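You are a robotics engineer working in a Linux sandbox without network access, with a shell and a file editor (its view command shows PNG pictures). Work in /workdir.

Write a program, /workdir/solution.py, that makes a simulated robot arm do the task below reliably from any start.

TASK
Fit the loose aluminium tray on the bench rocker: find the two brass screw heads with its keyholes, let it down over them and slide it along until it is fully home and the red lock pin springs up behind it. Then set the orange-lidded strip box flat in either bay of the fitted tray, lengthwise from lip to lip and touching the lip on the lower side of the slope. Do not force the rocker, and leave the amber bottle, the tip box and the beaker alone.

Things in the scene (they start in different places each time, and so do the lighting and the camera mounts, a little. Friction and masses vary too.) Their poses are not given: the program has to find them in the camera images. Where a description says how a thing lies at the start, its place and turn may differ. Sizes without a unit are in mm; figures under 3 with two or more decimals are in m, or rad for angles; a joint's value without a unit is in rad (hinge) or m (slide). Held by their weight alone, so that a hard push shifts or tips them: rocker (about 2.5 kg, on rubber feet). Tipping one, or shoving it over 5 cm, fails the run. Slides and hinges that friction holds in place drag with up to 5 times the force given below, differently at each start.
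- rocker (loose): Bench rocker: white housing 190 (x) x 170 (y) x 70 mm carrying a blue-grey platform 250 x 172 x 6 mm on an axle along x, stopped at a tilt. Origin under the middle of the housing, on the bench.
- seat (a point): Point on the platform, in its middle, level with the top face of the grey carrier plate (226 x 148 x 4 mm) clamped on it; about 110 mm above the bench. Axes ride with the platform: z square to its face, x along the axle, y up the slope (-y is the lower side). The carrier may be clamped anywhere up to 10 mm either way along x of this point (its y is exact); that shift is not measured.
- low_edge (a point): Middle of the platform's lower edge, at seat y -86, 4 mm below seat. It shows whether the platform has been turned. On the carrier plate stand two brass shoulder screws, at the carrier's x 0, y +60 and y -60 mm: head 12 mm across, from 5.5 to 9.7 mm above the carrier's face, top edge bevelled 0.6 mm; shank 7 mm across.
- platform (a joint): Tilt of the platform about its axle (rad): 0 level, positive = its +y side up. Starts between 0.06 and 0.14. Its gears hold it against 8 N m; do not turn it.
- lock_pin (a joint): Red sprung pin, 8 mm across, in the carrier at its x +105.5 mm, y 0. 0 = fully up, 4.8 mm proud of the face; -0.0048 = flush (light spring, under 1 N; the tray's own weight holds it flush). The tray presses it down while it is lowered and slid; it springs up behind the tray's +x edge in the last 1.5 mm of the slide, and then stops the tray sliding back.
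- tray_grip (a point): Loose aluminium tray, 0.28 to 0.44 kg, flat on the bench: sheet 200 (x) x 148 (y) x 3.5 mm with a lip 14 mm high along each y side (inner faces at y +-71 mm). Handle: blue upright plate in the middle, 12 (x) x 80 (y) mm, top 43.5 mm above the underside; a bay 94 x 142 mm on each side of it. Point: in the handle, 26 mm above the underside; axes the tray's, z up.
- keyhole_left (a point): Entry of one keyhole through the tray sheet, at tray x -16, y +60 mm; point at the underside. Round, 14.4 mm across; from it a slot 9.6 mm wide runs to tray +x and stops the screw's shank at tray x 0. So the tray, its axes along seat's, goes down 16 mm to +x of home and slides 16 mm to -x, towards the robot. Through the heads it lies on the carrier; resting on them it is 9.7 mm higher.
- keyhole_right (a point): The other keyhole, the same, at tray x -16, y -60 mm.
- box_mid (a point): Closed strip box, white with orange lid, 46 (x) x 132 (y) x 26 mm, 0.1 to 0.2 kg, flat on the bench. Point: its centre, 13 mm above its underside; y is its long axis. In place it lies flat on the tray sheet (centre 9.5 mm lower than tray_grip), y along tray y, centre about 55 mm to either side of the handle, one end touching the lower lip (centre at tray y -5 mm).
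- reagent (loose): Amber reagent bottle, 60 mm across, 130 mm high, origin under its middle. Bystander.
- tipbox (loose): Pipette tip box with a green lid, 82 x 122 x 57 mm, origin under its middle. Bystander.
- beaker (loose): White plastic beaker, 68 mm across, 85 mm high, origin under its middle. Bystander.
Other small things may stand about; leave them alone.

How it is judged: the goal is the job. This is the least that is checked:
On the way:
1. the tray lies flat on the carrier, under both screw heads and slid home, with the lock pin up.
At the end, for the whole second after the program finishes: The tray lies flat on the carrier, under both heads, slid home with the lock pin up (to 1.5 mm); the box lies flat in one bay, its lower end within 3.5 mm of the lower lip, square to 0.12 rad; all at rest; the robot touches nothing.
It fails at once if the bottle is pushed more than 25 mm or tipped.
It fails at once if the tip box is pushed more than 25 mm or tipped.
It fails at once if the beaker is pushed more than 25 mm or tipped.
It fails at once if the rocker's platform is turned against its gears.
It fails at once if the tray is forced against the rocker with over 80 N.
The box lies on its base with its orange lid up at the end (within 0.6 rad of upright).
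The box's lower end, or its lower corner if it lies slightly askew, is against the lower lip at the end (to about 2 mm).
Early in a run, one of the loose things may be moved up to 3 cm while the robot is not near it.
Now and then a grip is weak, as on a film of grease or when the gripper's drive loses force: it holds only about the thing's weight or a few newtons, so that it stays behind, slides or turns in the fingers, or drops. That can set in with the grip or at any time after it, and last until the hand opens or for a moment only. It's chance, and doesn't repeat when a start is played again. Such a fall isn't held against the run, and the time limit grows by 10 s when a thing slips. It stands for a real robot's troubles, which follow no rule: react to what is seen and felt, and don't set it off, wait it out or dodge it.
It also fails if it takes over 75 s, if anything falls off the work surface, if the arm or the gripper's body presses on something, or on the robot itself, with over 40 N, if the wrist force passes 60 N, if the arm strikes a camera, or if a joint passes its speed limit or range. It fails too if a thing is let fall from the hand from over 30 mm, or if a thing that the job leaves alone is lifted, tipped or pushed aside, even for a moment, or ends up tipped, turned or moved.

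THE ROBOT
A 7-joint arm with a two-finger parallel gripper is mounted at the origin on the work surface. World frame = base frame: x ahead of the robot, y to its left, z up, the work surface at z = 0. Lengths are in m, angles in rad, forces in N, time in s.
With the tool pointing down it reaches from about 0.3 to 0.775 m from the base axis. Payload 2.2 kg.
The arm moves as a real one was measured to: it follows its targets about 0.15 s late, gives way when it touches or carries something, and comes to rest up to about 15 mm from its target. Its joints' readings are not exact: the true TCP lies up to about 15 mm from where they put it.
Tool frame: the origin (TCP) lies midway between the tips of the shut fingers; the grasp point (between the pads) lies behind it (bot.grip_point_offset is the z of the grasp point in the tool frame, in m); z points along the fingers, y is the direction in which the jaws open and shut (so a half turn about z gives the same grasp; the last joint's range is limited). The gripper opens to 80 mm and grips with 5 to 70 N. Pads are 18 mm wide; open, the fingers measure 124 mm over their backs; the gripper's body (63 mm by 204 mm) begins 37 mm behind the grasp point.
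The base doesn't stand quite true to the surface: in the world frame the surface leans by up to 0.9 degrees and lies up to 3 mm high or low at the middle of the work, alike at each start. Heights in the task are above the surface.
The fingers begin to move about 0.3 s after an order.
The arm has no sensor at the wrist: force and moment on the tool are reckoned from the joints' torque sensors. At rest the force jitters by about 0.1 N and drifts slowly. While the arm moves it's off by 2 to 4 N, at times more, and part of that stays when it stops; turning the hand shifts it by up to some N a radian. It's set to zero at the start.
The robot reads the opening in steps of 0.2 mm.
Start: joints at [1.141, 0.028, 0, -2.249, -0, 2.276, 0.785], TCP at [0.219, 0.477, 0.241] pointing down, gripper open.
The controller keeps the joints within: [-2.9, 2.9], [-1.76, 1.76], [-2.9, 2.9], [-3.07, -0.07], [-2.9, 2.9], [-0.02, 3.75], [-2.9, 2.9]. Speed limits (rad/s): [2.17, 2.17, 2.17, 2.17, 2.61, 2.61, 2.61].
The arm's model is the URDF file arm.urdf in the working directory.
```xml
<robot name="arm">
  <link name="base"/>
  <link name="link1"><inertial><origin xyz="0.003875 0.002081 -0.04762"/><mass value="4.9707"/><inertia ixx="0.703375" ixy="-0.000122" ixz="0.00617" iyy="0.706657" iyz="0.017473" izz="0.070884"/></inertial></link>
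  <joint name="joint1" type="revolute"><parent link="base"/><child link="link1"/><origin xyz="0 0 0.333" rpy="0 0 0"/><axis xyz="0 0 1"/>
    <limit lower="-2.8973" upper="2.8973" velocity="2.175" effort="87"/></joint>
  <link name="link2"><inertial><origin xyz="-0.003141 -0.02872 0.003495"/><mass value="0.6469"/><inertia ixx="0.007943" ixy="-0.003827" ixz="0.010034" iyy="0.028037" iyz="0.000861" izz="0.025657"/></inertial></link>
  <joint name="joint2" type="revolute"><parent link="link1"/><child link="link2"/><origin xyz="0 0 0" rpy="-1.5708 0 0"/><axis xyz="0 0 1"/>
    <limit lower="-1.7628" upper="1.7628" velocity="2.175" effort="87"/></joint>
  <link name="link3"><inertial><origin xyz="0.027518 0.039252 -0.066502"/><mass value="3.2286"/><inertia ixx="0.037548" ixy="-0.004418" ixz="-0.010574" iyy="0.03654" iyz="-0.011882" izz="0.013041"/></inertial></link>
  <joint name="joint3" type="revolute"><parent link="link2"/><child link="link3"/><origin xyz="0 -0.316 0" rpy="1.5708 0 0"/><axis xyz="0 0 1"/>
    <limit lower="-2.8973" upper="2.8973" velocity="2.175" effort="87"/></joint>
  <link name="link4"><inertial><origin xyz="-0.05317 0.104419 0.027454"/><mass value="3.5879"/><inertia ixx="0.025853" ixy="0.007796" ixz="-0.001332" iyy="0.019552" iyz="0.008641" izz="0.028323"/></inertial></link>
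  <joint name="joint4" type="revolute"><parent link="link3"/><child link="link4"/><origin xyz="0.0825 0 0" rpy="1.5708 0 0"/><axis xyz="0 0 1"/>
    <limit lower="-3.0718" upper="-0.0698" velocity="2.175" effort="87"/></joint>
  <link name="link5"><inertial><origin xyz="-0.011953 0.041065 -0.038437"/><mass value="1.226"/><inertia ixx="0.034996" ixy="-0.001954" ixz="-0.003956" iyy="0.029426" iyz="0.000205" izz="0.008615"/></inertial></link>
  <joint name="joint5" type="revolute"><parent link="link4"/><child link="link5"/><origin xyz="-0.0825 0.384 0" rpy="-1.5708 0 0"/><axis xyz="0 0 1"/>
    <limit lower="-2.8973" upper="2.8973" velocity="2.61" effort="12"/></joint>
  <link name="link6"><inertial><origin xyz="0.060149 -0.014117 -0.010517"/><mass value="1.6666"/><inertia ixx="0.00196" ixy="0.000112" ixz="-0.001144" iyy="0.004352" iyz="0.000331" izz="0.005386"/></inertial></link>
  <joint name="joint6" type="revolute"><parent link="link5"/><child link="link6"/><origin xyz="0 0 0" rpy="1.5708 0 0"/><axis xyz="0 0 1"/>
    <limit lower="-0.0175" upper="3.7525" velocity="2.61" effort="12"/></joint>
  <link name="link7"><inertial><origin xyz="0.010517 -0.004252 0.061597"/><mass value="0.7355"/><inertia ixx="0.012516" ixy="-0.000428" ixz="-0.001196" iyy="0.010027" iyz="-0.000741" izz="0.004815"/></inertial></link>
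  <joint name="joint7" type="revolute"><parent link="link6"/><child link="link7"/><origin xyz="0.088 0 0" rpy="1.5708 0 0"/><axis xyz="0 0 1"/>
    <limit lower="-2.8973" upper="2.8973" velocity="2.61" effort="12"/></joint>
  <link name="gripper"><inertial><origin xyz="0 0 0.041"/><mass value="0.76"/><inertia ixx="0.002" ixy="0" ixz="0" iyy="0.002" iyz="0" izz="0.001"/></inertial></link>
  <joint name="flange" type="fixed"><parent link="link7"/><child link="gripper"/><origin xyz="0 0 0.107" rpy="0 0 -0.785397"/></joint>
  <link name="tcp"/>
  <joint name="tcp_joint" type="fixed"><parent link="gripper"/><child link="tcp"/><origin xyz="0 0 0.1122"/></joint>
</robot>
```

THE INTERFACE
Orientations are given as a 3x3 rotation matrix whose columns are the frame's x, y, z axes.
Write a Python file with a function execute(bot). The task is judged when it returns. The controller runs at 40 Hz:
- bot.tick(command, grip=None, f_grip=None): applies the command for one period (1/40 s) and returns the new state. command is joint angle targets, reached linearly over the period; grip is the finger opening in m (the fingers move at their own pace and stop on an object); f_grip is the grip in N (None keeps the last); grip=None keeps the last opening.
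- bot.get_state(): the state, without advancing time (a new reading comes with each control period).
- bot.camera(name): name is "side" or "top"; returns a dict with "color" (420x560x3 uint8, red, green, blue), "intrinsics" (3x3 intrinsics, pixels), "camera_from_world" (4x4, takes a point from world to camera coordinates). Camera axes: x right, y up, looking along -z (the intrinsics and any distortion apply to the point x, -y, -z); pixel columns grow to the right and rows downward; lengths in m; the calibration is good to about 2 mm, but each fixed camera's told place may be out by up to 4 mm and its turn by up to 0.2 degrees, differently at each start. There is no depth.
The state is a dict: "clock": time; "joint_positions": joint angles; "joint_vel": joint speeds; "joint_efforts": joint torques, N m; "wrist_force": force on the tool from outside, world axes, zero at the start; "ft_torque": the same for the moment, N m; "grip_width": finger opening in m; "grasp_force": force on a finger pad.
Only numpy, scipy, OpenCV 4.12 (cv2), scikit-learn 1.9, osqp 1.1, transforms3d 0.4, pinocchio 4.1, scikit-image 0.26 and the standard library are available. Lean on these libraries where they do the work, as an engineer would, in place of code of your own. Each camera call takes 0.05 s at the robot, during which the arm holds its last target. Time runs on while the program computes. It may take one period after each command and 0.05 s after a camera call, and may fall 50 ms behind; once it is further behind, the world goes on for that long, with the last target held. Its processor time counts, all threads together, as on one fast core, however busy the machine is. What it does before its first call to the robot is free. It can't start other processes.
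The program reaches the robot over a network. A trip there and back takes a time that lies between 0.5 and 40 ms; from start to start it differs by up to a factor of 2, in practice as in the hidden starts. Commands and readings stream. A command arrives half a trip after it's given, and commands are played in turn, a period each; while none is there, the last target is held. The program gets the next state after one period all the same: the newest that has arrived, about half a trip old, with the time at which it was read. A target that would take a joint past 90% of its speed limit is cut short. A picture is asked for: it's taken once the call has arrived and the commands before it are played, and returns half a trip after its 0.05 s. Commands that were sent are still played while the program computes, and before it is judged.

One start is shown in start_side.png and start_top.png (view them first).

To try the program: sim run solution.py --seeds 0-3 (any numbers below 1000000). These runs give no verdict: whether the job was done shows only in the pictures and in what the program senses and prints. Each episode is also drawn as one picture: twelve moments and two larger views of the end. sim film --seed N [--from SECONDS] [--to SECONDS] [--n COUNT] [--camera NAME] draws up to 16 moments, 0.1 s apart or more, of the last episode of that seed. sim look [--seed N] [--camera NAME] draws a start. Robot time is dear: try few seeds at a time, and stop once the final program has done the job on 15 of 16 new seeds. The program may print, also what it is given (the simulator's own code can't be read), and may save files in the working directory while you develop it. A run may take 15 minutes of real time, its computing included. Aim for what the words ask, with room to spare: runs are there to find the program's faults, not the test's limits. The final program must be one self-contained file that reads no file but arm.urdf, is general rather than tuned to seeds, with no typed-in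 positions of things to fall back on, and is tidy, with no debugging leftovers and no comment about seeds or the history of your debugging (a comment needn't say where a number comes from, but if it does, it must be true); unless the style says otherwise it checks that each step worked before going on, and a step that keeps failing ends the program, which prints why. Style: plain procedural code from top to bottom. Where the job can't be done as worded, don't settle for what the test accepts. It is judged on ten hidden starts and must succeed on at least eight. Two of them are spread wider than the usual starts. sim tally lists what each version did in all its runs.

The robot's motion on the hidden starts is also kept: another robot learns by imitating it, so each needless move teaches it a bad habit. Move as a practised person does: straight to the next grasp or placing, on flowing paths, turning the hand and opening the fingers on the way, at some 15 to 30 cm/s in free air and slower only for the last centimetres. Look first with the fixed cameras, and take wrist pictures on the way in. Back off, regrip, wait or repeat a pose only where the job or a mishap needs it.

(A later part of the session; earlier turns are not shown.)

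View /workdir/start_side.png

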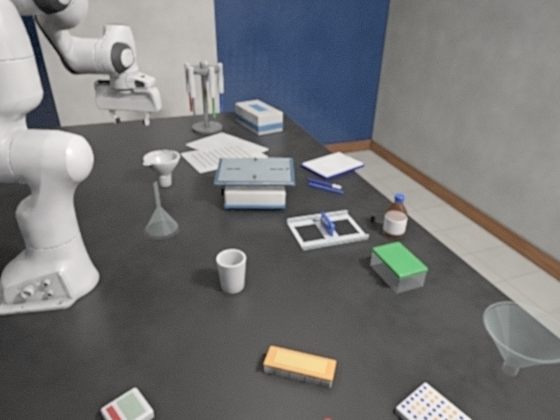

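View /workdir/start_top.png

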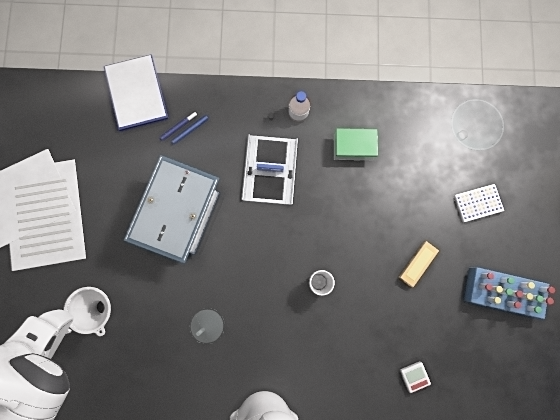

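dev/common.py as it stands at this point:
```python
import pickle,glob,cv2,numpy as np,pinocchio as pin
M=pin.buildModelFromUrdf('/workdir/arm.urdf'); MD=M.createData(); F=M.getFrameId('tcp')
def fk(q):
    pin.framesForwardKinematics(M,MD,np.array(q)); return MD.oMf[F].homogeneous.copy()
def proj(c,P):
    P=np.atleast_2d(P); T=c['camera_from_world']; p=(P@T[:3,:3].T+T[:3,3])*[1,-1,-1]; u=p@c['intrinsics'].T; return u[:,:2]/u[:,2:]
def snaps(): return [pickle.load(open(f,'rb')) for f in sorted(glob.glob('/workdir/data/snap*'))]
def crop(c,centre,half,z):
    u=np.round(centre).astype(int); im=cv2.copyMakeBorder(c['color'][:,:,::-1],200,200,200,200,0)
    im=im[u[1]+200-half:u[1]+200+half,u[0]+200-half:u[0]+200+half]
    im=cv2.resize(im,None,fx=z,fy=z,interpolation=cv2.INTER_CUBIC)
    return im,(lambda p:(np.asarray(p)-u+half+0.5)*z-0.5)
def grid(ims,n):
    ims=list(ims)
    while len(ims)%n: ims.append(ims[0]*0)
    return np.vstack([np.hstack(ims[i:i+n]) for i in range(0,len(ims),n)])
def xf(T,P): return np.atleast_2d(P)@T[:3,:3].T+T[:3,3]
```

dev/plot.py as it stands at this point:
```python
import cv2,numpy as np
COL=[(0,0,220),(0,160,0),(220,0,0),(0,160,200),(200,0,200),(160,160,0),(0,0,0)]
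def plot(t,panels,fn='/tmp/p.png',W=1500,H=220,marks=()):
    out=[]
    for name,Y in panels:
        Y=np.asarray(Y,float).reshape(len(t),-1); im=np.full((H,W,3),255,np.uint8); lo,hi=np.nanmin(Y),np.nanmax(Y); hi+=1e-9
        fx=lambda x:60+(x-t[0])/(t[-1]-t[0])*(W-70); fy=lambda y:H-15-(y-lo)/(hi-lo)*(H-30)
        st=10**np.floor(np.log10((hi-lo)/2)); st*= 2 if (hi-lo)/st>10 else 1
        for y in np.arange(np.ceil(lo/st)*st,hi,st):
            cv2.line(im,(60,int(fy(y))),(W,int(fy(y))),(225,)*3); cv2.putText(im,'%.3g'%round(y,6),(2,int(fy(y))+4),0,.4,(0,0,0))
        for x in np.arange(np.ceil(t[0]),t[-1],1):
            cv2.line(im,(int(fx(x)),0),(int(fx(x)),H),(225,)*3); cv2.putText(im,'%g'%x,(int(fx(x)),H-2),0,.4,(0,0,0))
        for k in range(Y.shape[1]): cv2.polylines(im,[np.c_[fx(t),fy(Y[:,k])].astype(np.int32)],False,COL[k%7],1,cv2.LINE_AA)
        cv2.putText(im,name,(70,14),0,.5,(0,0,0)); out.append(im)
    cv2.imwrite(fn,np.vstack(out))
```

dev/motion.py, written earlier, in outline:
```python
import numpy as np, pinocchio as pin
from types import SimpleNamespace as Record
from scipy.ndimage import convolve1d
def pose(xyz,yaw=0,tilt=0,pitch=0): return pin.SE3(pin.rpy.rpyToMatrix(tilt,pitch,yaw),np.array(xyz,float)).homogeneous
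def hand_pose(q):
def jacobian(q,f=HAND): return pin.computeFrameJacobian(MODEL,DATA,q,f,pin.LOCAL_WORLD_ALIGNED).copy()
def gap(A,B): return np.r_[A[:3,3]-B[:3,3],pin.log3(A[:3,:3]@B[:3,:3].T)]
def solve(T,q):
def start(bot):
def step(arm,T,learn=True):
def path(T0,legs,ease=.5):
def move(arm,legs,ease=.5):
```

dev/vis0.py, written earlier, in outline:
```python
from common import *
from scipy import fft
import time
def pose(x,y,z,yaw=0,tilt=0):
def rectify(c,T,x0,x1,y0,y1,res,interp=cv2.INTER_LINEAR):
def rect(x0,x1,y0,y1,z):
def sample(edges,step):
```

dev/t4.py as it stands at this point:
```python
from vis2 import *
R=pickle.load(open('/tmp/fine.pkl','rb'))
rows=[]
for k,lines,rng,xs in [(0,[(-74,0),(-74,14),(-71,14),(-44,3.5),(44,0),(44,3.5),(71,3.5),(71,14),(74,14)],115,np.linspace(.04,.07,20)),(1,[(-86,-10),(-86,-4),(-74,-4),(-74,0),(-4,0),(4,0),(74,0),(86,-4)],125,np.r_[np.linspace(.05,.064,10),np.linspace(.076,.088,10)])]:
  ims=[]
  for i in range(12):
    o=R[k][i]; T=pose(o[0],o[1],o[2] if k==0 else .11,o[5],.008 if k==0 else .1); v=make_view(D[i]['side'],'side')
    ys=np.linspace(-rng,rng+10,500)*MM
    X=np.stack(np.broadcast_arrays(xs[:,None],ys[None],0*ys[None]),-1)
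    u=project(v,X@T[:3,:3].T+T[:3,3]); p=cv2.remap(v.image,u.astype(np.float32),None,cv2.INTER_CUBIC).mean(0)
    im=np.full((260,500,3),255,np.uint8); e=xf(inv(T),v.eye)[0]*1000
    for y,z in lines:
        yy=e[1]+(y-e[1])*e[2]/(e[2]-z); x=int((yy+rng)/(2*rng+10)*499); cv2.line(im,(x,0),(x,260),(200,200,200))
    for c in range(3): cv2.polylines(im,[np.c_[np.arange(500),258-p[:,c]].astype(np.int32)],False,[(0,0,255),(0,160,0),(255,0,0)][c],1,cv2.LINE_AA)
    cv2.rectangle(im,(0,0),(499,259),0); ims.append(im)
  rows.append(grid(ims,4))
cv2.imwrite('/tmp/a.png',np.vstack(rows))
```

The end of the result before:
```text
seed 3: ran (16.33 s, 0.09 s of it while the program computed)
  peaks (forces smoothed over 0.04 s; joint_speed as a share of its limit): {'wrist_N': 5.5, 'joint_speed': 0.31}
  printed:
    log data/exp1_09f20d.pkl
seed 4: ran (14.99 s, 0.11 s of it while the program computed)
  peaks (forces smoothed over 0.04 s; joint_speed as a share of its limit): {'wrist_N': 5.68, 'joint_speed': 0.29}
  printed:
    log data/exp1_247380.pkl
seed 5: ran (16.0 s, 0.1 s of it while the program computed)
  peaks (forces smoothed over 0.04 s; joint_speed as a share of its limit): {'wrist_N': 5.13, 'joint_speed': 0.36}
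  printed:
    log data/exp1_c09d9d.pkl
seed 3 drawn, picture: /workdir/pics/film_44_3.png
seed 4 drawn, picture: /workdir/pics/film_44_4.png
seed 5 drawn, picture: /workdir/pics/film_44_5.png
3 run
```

```bash
cd /workdir/dev; cat > show.py <<'E'
import sys
from common import *; from plot import plot; import motion as mo
def curves(fn,t0=0,t1=1e9):
    L,P,N=pickle.load(open(fn,'rb')); L=[l for l in L if l['plan'] is not None]
    t=np.array([l['clock'] for l in L]); H=[mo.hand_pose(l['joint_positions']) for l in L]
    pl=[l['plan'] for l in L]; E=np.array([mo.gap(H[i],mo.hand_pose((pl[max(i-5,0)]+pl[max(i-6,0)])/2)) for i in range(len(L))])*1e3
    p=np.array([h[:3,3] for h in H]); v=np.linalg.norm(np.gradient(p,t,axis=0),axis=1); k=(t>=t0)&(t<=t1); g=lambda n:np.array([l[n] for l in L])[k]
    plot(t[k],[('pos err',E[k,:3].clip(-8,8)),('rot err',E[k,3:].clip(-30,30)),('speed,z',np.c_[v,p[:,2]][k]),('F',g('wrist_force')),('M',g('ft_torque')),('w mm, f',np.c_[g('grip_width')*1e3,g('grasp_force')])])
if __name__=='__main__': curves(sys.argv[1],*map(float,sys.argv[2:]))
E
python show.py ../data/exp1_09f20d.pkl; python -c "
from common import *; import motion as mo
ims=[]
for fn in sorted(glob.glob('../data/exp1*')):
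    L,P,N=pickle.load(open(fn,'rb')); tray,seat=N[0]
    for i in (12,13,15):
        ims.append(crop(P[i],proj(P[i],seat[:3,3])[0],55,6)[0])
    print((np.linalg.inv(seat)@mo.hand_pose(L[-1]['joint_positions']))[:3,3])
cv2.imwrite('/tmp/a.png',grid(ims,3))
"
```

View /tmp/a.png

View /tmp/p.png

```text
[1.92388626e-02 7.64877011e-05 4.10884832e-02]
[0.01896403 0.0004777  0.04057555]
[0.01979969 0.00027373 0.03832492]
```

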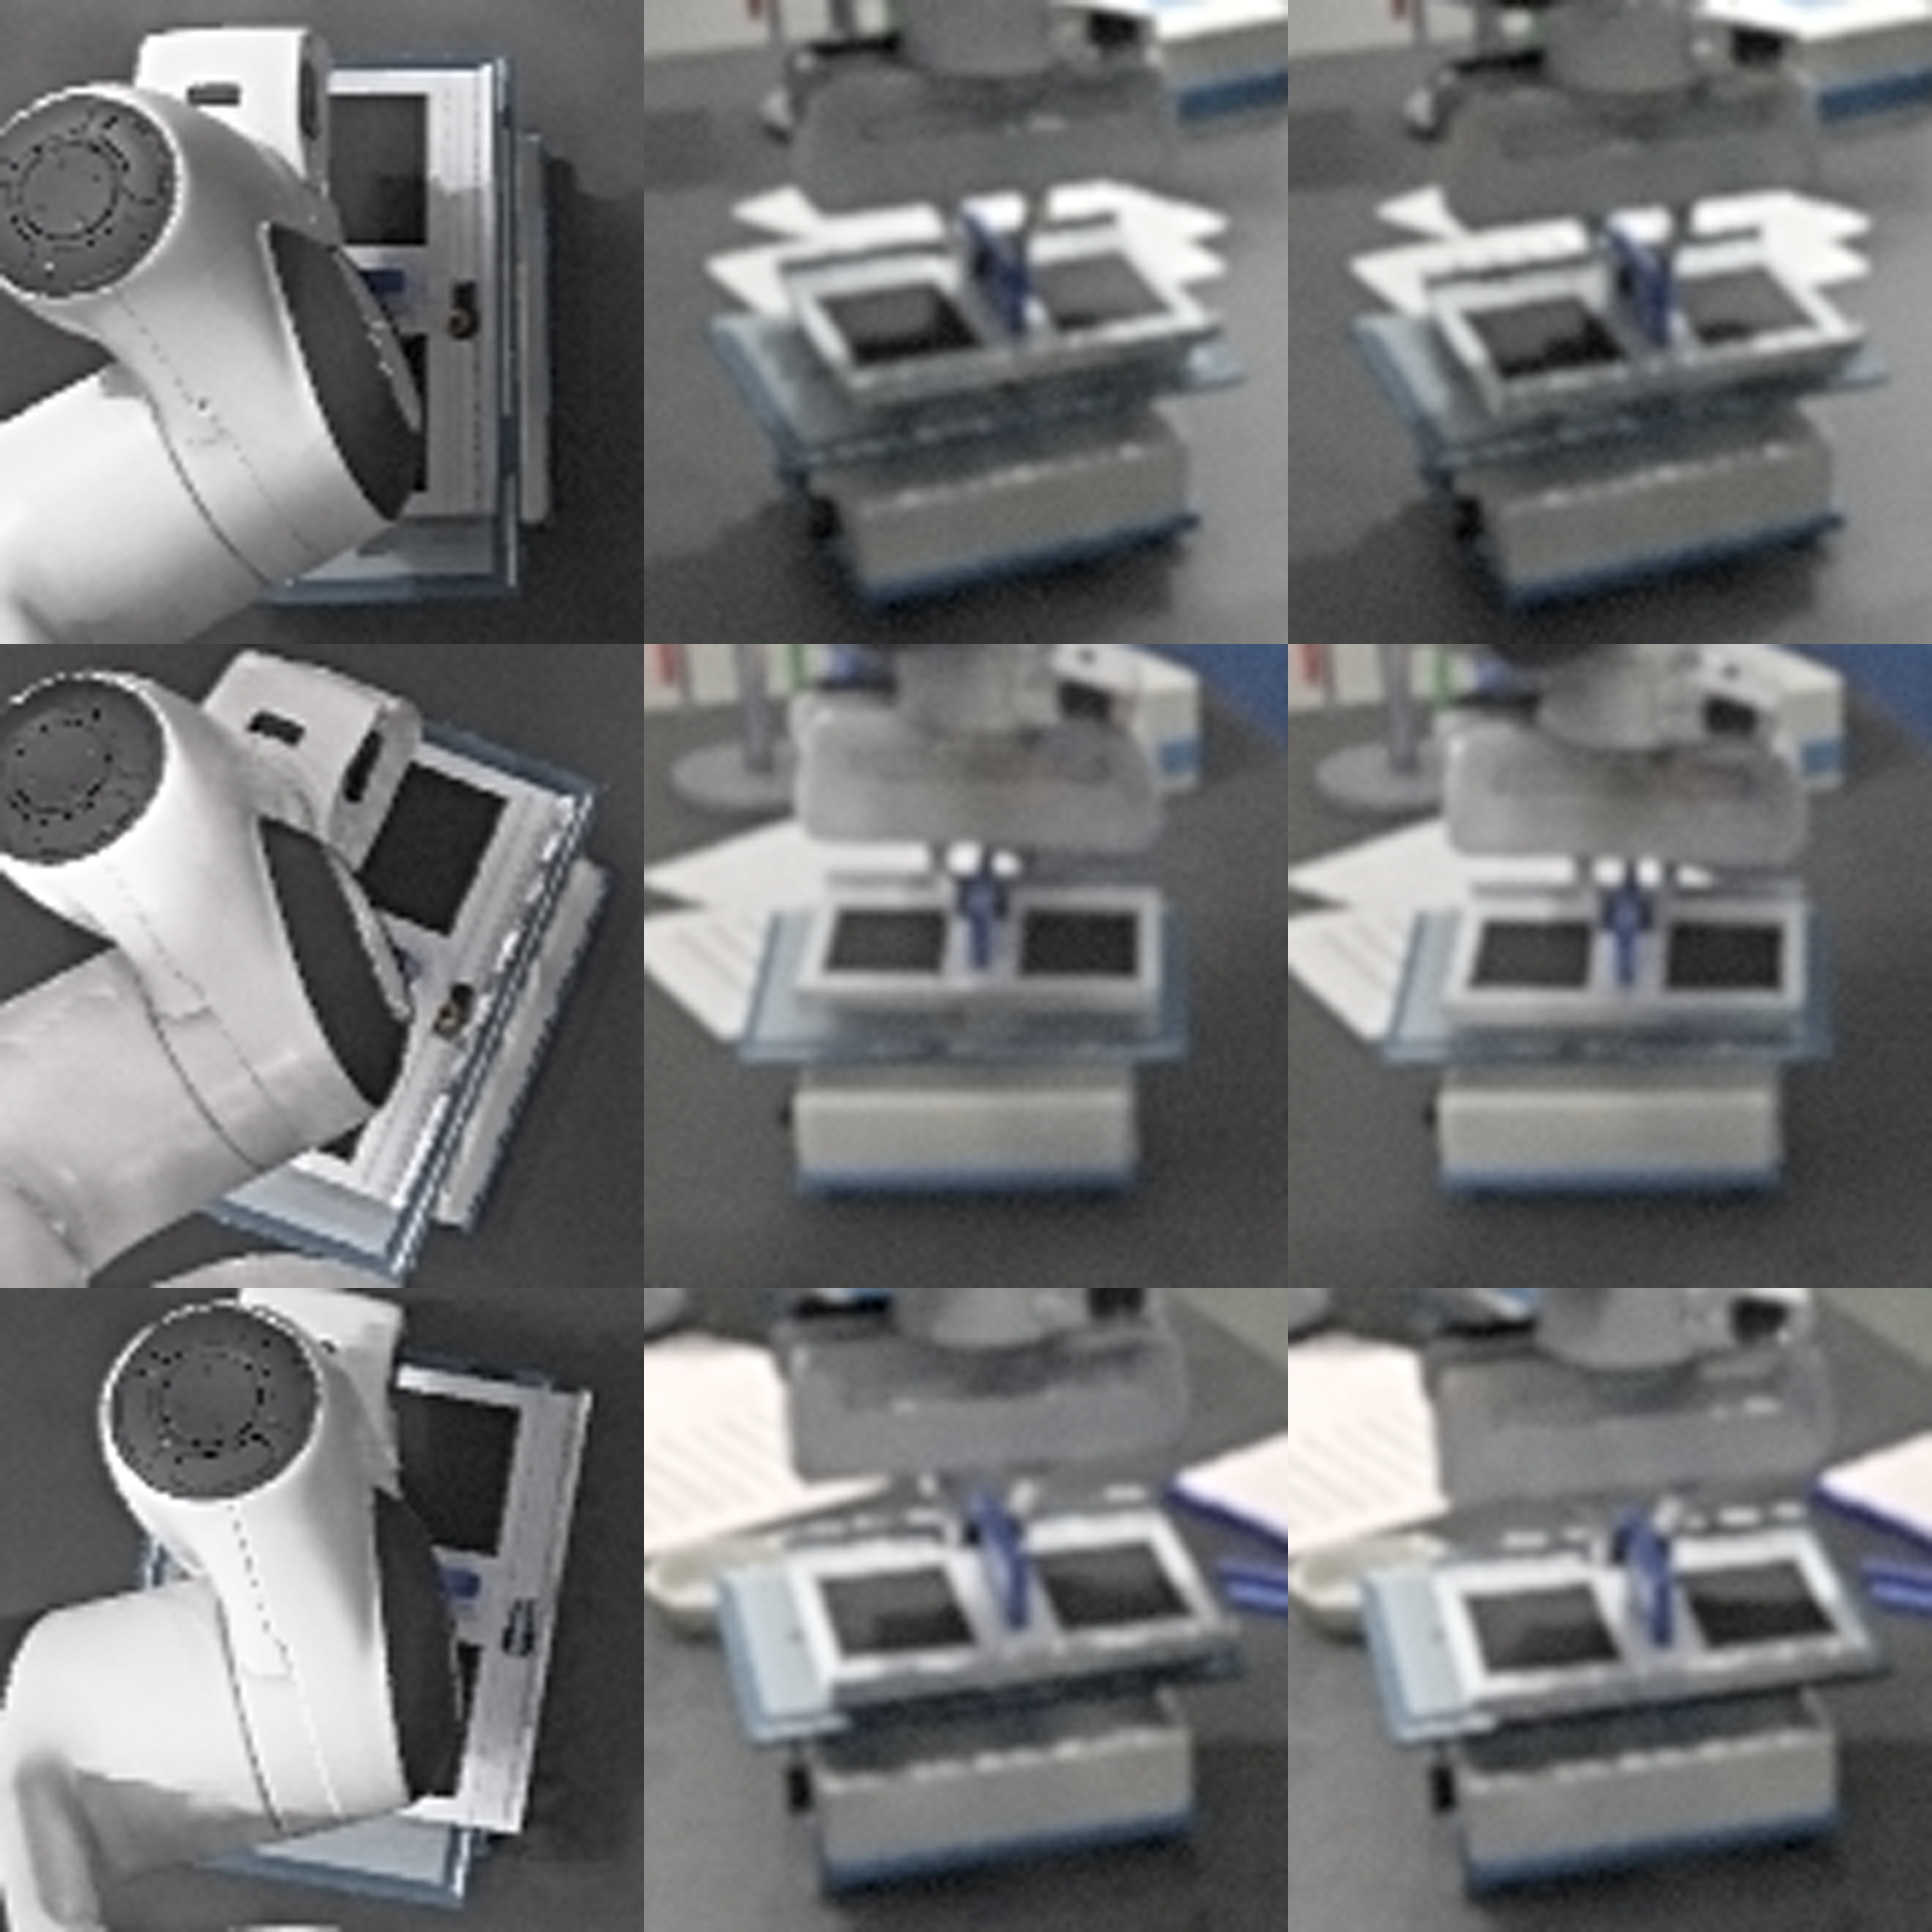

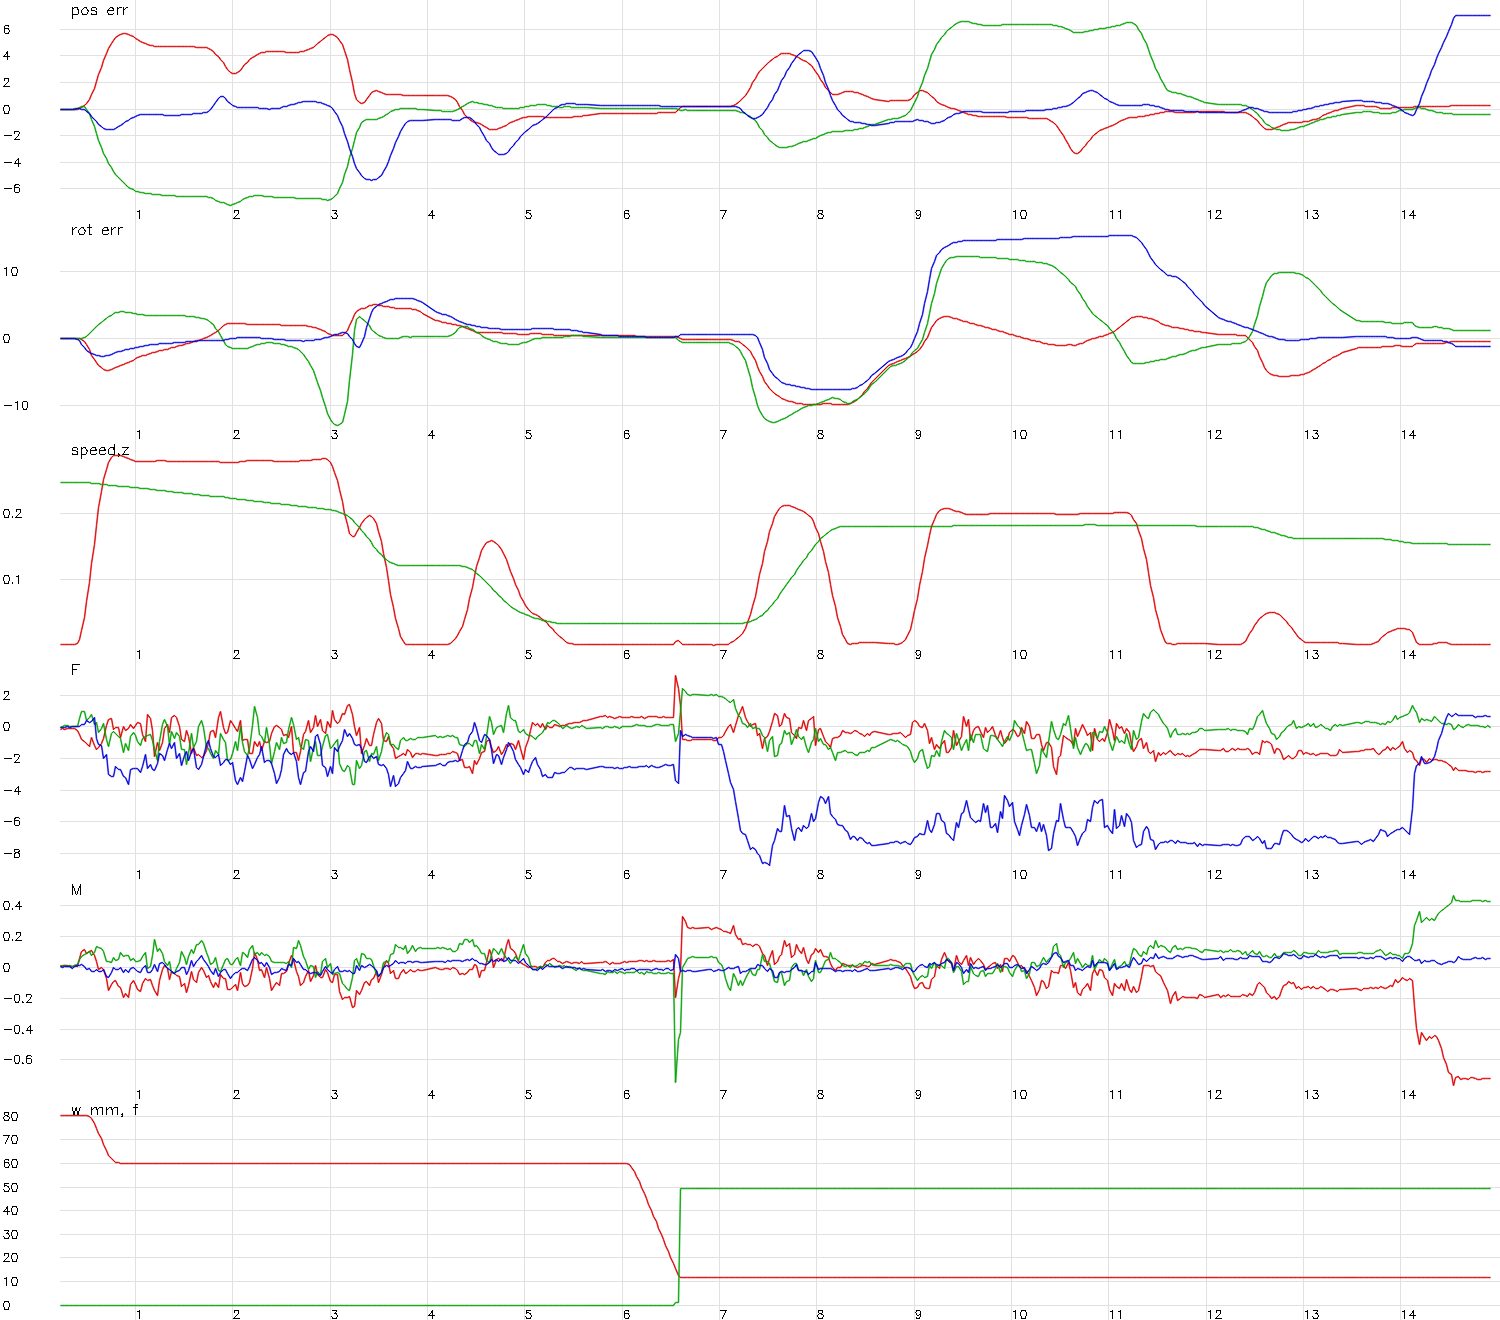

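```bash
cd /workdir/dev; python -c "
from common import *
L,P,N=pickle.load(open('../data/exp1_c09d9d.pkl','rb'))
ims=[]
for k in (0,1):
  for p in P[2+k:10:2]:
    im=(abs(p['color'].astype(int)-P[k]['color']).clip(0,85)*2+p['color']//3).astype(np.uint8)[:,:,::-1].copy(); cv2.putText(im,'%.1f'%p['s']['clock'],(10,20),0,.7,(0,255,255)); ims.append(im)
cv2.imwrite('/tmp/a.png',grid(ims,4))
"
```

View /tmp/a.png

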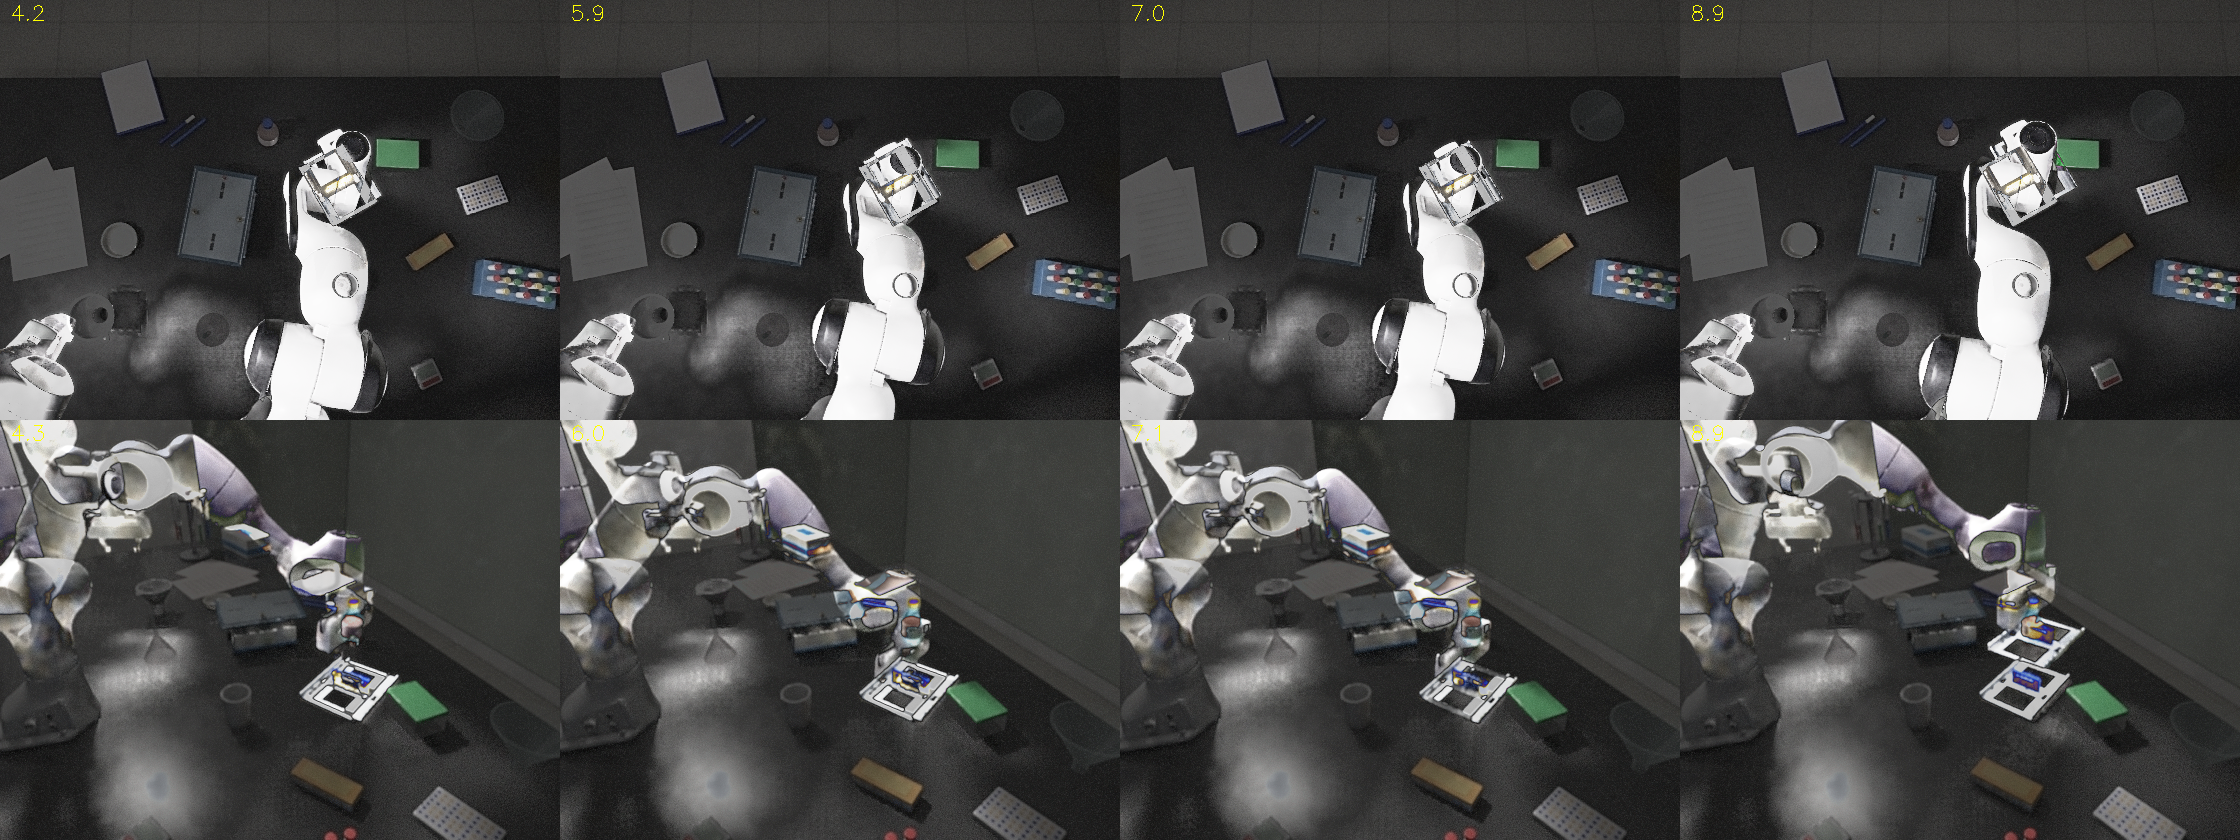

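```bash
cd /workdir; sim film --seed 5 --from 0 --to 3.75 --n 16 --camera top
```

```text
picture: /workdir/pics/part_0_5.png
```

View /workdir/pics/part_0_5.png

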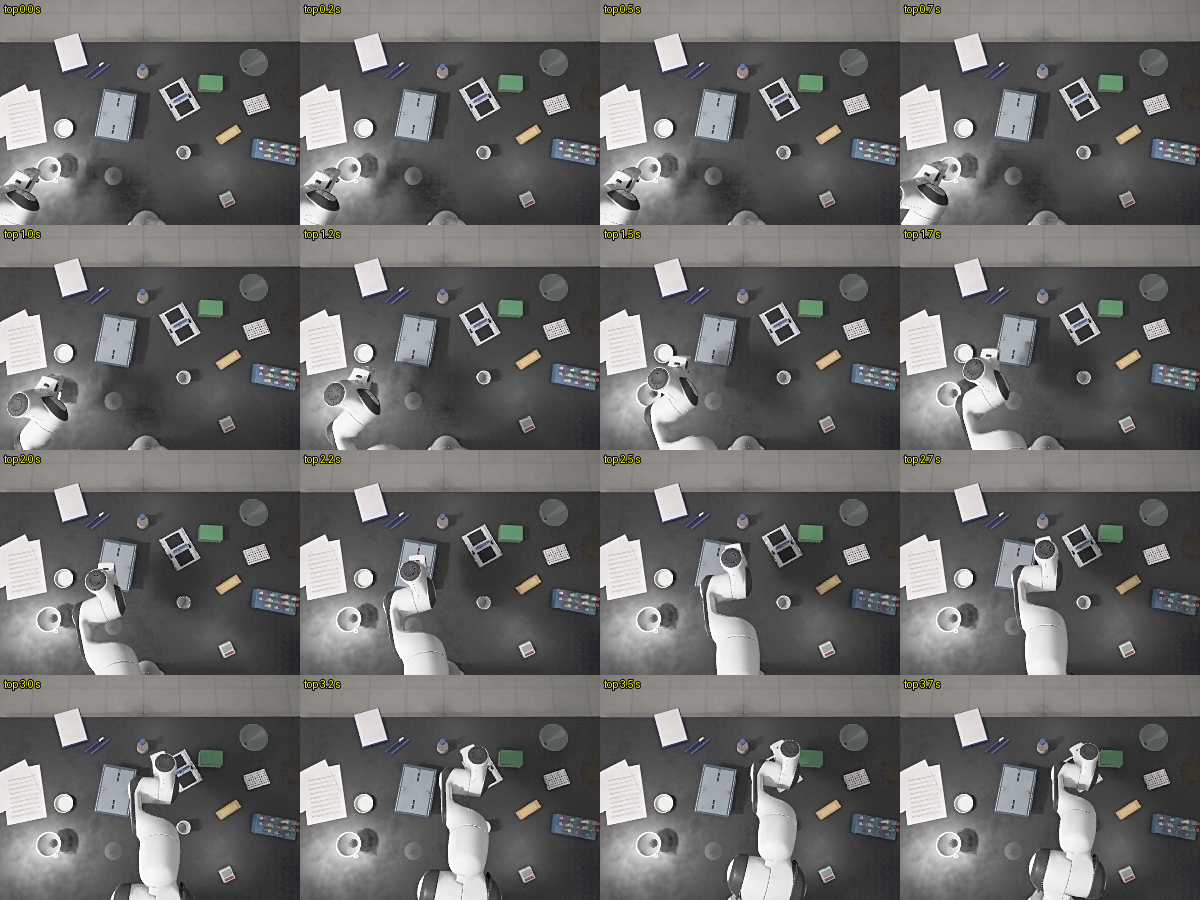

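```bash
cd /workdir/dev; cat > t5.py <<'E'
from vis0 import *
def ring(r,n=40):
    a=np.linspace(0,2*np.pi,n+1); p=np.c_[r*np.cos(a),r*np.sin(a),0*a]/1000; return list(zip(p[:-1],p[1:]))
def search(c,edges,z,ch,k,yaws,signed):
    res=.004; x0,y0=.1,-.64
    g=rectify(c,pose(0,0,z),x0,x0+224*res,y0,y0+320*res,res)@np.float32(ch)
    G=cv2.Sobel(g,-1,1,0)*1j/8+cv2.Sobel(g,-1,0,1)/8
    C=(G/np.sqrt(abs(G)**2+k*k)).astype(np.complex64)
    FC=fft.fft2(C); P,Dn=sample(edges,res); p=P[:,0]+1j*P[:,1]; n=(Dn[:,0]+1j*Dn[:,1])*1j*signed
    best=(-1,)
    for yaw in yaws:
        r=np.exp(1j*yaw); K=np.zeros_like(C); q=p*r/res
        np.add.at(K,(np.round(q.real).astype(int),np.round(q.imag).astype(int)),n*r)
        S=fft.ifft2(FC*fft.fft2(K).conj()).real/len(p)
        i,j=np.unravel_index(S.argmax(),S.shape)
        if S[i,j]>best[0]:
            S2=S.copy(); S2[max(i-10,0):i+10,max(j-10,0):j+10]=0
            best=(S[i,j],x0+i*res,y0+j*res,yaw,S2.max())
    return best
Y=np.radians(np.arange(-90,90,6)); R=pickle.load(open('/tmp/fine.pkl','rb')); out=[]
def dist(T,hx,hy,P):
    p=abs(xf(np.linalg.inv(T),P))[:,:2]-[hx,hy]; return (np.linalg.norm(p.clip(0),axis=1)+p.max(1).clip(None,0)).min()
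for i,d in enumerate(snaps()):
    c=d['top']
    box=search(c,rect(-23,23,-66,66,0),.026,[1,0,-1],8,Y,1)
    tip=search(c,rect(-41,41,-61,61,0),.057,[-.5,1,-.5],8,Y,1)
    bk=search(c,ring(35)+[(b,a) for a,b in ring(28)],.085,[.33]*3,10,[0],1)
    bt=search(c,ring(16,16),.13,[-.5,-.5,1],15,[0],1)
    o=R[0][i]; Tt=pose(o[0],o[1],0,o[5]); Tb=pose(box[1],box[2],0,box[3]); tp=xf(pose(tip[1],tip[2],0,tip[3]),sample(rect(-41,41,-61,61,0),.004)[0])
    o=R[1][i]; rp=xf(pose(o[0],o[1],0,o[5]),sample(rect(-125,125,-86,86,0),.004)[0])
    B=[bk[1],bk[2],0]; Bt=[bt[1],bt[2],0]
    cl=np.array([dist(Tt,.1,.074,B)-.034,dist(Tt,.102,.032,B)-.034,dist(Tt,.1,.074,tp),dist(Tt,.1,.074,Bt)-.03,dist(Tt,.1,.074,rp),dist(Tb,.023,.066,B)-.034,dist(Tb,.102,.032,B)-.034,dist(Tb,.102,.032,tp)])*1e3
    print(i,np.round(box,2),np.round(tip,2),np.round(bk,2),np.round(bt,2),cl.round()); out.append((box,tip,bk,bt))
pickle.dump(out,open('/tmp/others.pkl','wb'))
E
python - <<'E'
import numpy as np; np.set_printoptions(suppress=True,linewidth=200)
exec(open('t5.py').read())
E
```

```text
0 [ 0.87  0.42 -0.28 -0.73  0.43] [ 0.8   0.78 -0.28  0.1   0.34] [ 0.8   0.35 -0.16  0.    0.39] [0.81 0.78 0.01 0.   0.42] [ 85. 103.  56. 133. 250.  77.  -2. 217.]
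1 [ 0.9   0.64 -0.25 -1.15  0.46] [ 0.77  0.78 -0.26 -0.52  0.31] [ 0.88  0.38 -0.16  0.    0.4 ] [0.76 0.83 0.   0.   0.37] [ 18.  17. 117. 192.  73. 175. 148.  26.]
2 [ 0.91  0.46 -0.42  1.15  0.47] [ 0.81  0.72 -0.24 -0.1   0.36] [ 0.78  0.38 -0.13  0.    0.41] [0.71 0.77 0.06 0.   0.36] [ 28.  26.  36. 214. 281. 212. 173. 152.]
3 [ 0.8   0.58 -0.33 -1.47  0.45] [ 0.84  0.71 -0.22  0.42  0.35] [ 0.63  0.4  -0.19  0.    0.33] [0.81 0.82 0.04 0.   0.5 ] [141. 172.  92.  74. 116. 136. 114.  61.]
4 [ 0.91  0.6  -0.31 -0.31  0.48] [ 0.75  0.74 -0.21  0.    0.31] [ 0.77  0.42 -0.17  0.    0.4 ] [0.78 0.77 0.04 0.   0.38] [ 55.  97. 152. 178.  44. 150.  81.  36.]
5 [ 0.9   0.45 -0.44  0.52  0.47] [ 0.79  0.73 -0.36 -0.1   0.34] [ 0.79  0.36 -0.19  0.    0.39] [0.77 0.8  0.01 0.   0.38] [136. 154.  41.  97. 123. 169. 202. 125.]
6 [ 0.83  0.38 -0.37 -0.42  0.44] [ 0.85  0.72 -0.26  0.42  0.35] [ 0.96  0.33 -0.2   0.    0.34] [ 0.76  0.8  -0.02  0.    0.41] [ 19.  17.  70. 194. 217.  76.  70. 225.]
7 [ 0.9   0.4  -0.3   1.15  0.47] [ 0.82  0.71 -0.25  0.    0.34] [ 0.67  0.35 -0.16  0.    0.37] [0.71 0.78 0.06 0.   0.42] [ 32.  37.  55. 154.  56.  54.  40. 192.]
8 [ 0.89  0.44 -0.38  1.05  0.46] [ 0.81  0.76 -0.28  0.1   0.34] [ 0.73  0.38 -0.14  0.    0.37] [0.74 0.83 0.03 0.   0.37] [ 65.  98. 149. 143. 145. 149. 120. 206.]
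9 [ 0.86  0.4  -0.21  1.05  0.43] [ 0.84  0.68 -0.25  0.21  0.36] [ 0.71  0.32 -0.31  0.    0.4 ] [0.79 0.82 0.07 0.   0.41] [163. 205.  32. 194. 135.  68. -11. 164.]
10 [ 0.87  0.45 -0.34 -0.21  0.46] [ 0.78  0.74 -0.26 -0.1   0.33] [ 0.69  0.37 -0.21  0.    0.39] [0.77 0.84 0.08 0.   0.38] [ 34.  32.  89. 246.  75.  61.  47. 136.]
11 [ 0.89  0.35 -0.26 -0.1   0.49] [ 0.84  0.75 -0.23  0.1   0.37] [ 0.89  0.41 -0.14  0.    0.4 ] [0.8  0.8  0.06 0.   0.41] [ 89.  87. 100.  77.  49.  30.  60. 249.]
12 [ 0.86  0.57 -0.34  0.73  0.41] [ 0.84  0.7  -0.26  0.1   0.36] [ 0.85  0.35 -0.14  0.    0.39] [0.82 0.75 0.04 0.   0.46] [ 26.  24.  32. 144.  93. 193. 227.  -5.]
13 [ 0.89  0.49 -0.41  1.26  0.48] [ 0.76  0.73 -0.25 -0.1   0.32] [ 0.94  0.4  -0.21  0.    0.38] [0.77 0.79 0.06 0.   0.38] [100. 102. 110. 105.  29. 127.  95. 136.]
14 [ 0.9   0.43 -0.47  0.84  0.43] [ 0.77  0.72 -0.2   0.1   0.33] [ 0.78  0.33 -0.19  0.    0.37] [0.77 0.79 0.02 0.   0.42] [ 33.  41.  85. 185. 245. 192. 198. 226.]
15 [ 0.85  0.5  -0.41 -1.15  0.44] [ 0.71  0.75 -0.23 -0.21  0.3 ] [ 0.87  0.38 -0.2   0.    0.36] [0.8  0.75 0.09 0.   0.41] [ 62.  75. 133. 137.  60. 179. 100. 205.]
16 [ 0.89  0.4  -0.27  1.47  0.49] [ 0.78  0.73 -0.24  0.    0.33] [ 0.78  0.35 -0.18  0.    0.36] [ 0.75  0.78 -0.03  0.    0.37] [188. 230. 177. 146.  38.  25.  -5. 245.]
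17 [ 0.7   0.43 -0.42  1.26  0.38] [ 0.79  0.73 -0.24  0.    0.33] [ 0.91  0.38 -0.2   0.    0.43] [0.78 0.84 0.04 0.   0.46] [180. 188. 102.  74. 165. 144.  91. 201.]
18 [ 0.87  0.41 -0.36 -1.05  0.43] [ 0.85  0.77 -0.23 -0.31  0.35] [ 0.69  0.36 -0.23  0.    0.33] [ 0.85  0.84 -0.04  0.    0.44] [202. 244. 168. 175.  59.  89.  10. 274.]
19 [ 0.86  0.57 -0.32  0.31  0.47] [ 0.79  0.76 -0.26 -0.21  0.33] [ 0.83  0.33 -0.21  0.    0.41] [0.75 0.79 0.04 0.   0.39] [ 39.  37. 118. 214. 106. 167. 135.  32.]
20 [ 0.9   0.5  -0.36 -0.21  0.48] [ 0.75  0.73 -0.22  0.1   0.31] [ 0.87  0.42 -0.14  0.    0.39] [0.63 0.78 0.05 0.   0.39] [ 63.  61.  17.  75.  44. 131. 130. 107.]
21 [ 0.87  0.54 -0.3   0.94  0.44] [ 0.83  0.68 -0.25 -0.21  0.36] [ 0.94  0.38 -0.2   0.    0.39] [0.8  0.79 0.05 0.   0.43] [ 30.  72. 126. 224.  48.  87. 121.  16.]
22 [ 0.9   0.53 -0.36 -0.31  0.47] [ 0.82  0.68 -0.29  0.    0.34] [ 0.83  0.39 -0.18  0.    0.38] [0.77 0.74 0.02 0.   0.42] [ 39.  38.  26.  81. 102. 140.  92.   8.]
23 [ 0.89  0.47 -0.3  -1.36  0.48] [ 0.55  0.81 -0.34 -0.31  0.29] [ 0.89  0.44 -0.17  0.    0.39] [0.8  0.75 0.04 0.   0.43] [ 76.  74.  73.  78. 187.  84.   5. 226.]
24 [ 0.89  0.45 -0.41  1.36  0.48] [ 0.78  0.75 -0.26  0.31  0.33] [ 0.79  0.36 -0.19  0.    0.41] [0.74 0.82 0.04 0.   0.35] [116. 114.  24. 129. 230. 152. 104. 213.]
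25 [ 0.87  0.55 -0.32 -0.63  0.42] [ 0.7   0.72 -0.25  0.1   0.31] [ 0.9   0.36 -0.2   0.    0.37] [0.75 0.81 0.01 0.   0.45] [194. 230.  82.  23.  50. 160.  81.  56.]
26 [ 0.9   0.38 -0.33  0.84  0.41] [ 0.76  0.73 -0.22  0.21  0.33] [ 0.87  0.26 -0.12  0.    0.4 ] [ 0.75  0.76 -0.01  0.    0.42] [ 61.  95.  86. 204.  95. 131. 157. 220.]
27 [ 0.88  0.39 -0.26 -1.15  0.48] [ 0.79  0.72 -0.22  0.    0.33] [ 0.74  0.34 -0.08  0.    0.42] [ 0.78  0.8  -0.01  0.    0.42] [ 84.  82.  28. 109.  61. 134.  55. 225.]
28 [ 0.91  0.44 -0.38 -0.73  0.42] [ 0.77  0.72 -0.22  0.    0.32] [ 0.9   0.35 -0.18  0.    0.36] [ 0.78  0.85 -0.03  0.    0.43] [269. 281. 155.  51.  63. 144.  79. 203.]
29 [ 0.9   0.43 -0.3   0.1   0.5 ] [ 0.79  0.7  -0.22  0.52  0.31] [ 0.78  0.39 -0.17  0.    0.41] [ 0.77  0.81 -0.02  0.    0.38] [ 39.  81.  52. 144.  77.  31.  65. 132.]
30 [ 0.86  0.38 -0.4  -0.42  0.44] [ 0.77  0.7  -0.24 -0.42  0.32] [ 0.82  0.3  -0.18  0.    0.38] [0.79 0.8  0.05 0.   0.39] [ 42.  40. 101. 229. 134. 139. 115. 204.]
31 [ 0.85  0.56 -0.35  0.94  0.43] [ 0.81  0.74 -0.26  0.21  0.33] [ 0.89  0.38 -0.14  0.    0.42] [ 0.8   0.8  -0.01  0.    0.51] [ 48.  46.  33. 124.  85. 166. 196.  59.]
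32 [ 0.9   0.42 -0.28 -1.15  0.46] [ 0.78  0.7  -0.23  0.    0.34] [ 0.77  0.38 -0.16  0.    0.38] [0.75 0.77 0.06 0.   0.38] [ 73. 104.  62.  74.  60.  72.  -7. 181.]
33 [ 0.91  0.47 -0.31 -1.57  0.49] [ 0.83  0.72 -0.22  0.1   0.35] [ 0.7   0.36 -0.13  0.    0.4 ] [0.77 0.82 0.07 0.   0.44] [178. 193.  98.  31.  46. 127.  78. 176.]
34 [ 0.85  0.62 -0.35  0.63  0.41] [ 0.77  0.76 -0.26  0.    0.32] [ 0.9   0.36 -0.18  0.    0.39] [ 0.82  0.78 -0.02  0.    0.46] [114. 112.  45.  82. 100. 206. 223.   2.]
35 [ 0.85  0.54 -0.36 -1.05  0.43] [ 0.76  0.72 -0.27 -0.52  0.3 ] [ 0.85  0.42 -0.19  0.    0.35] [0.79 0.84 0.02 0.   0.43] [101.  99.  84.  96.  62. 153.  74.  98.]
36 [ 0.9   0.5  -0.44 -0.42  0.48] [ 0.76  0.76 -0.28  0.21  0.32] [ 0.94  0.43 -0.2   0.    0.39] [ 0.69  0.8  -0.02  0.    0.41] [151. 193. 172. 119.  55. 159. 139. 167.]
37 [ 0.9   0.51 -0.24 -0.52  0.46] [ 0.75  0.7  -0.28 -0.21  0.32] [ 0.73  0.42 -0.22  0.    0.4 ] [0.78 0.8  0.02 0.   0.43] [125. 167.  89.  87. 156.  33. -37.  48.]
38 [ 0.88  0.46 -0.26 -1.36  0.47] [ 0.7   0.73 -0.34  0.    0.29] [ 0.83  0.36 -0.18  0.    0.41] [0.79 0.8  0.04 0.   0.42] [154. 154.  78.  67.  70.  42.  11. 174.]
39 [ 0.82  0.54 -0.41  1.15  0.44] [ 0.71  0.76 -0.22  0.31  0.32] [ 0.82  0.38 -0.16  0.    0.34] [0.77 0.78 0.01 0.   0.43] [ 42.  40.  31. 110.  83. 197. 192. 128.]
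```

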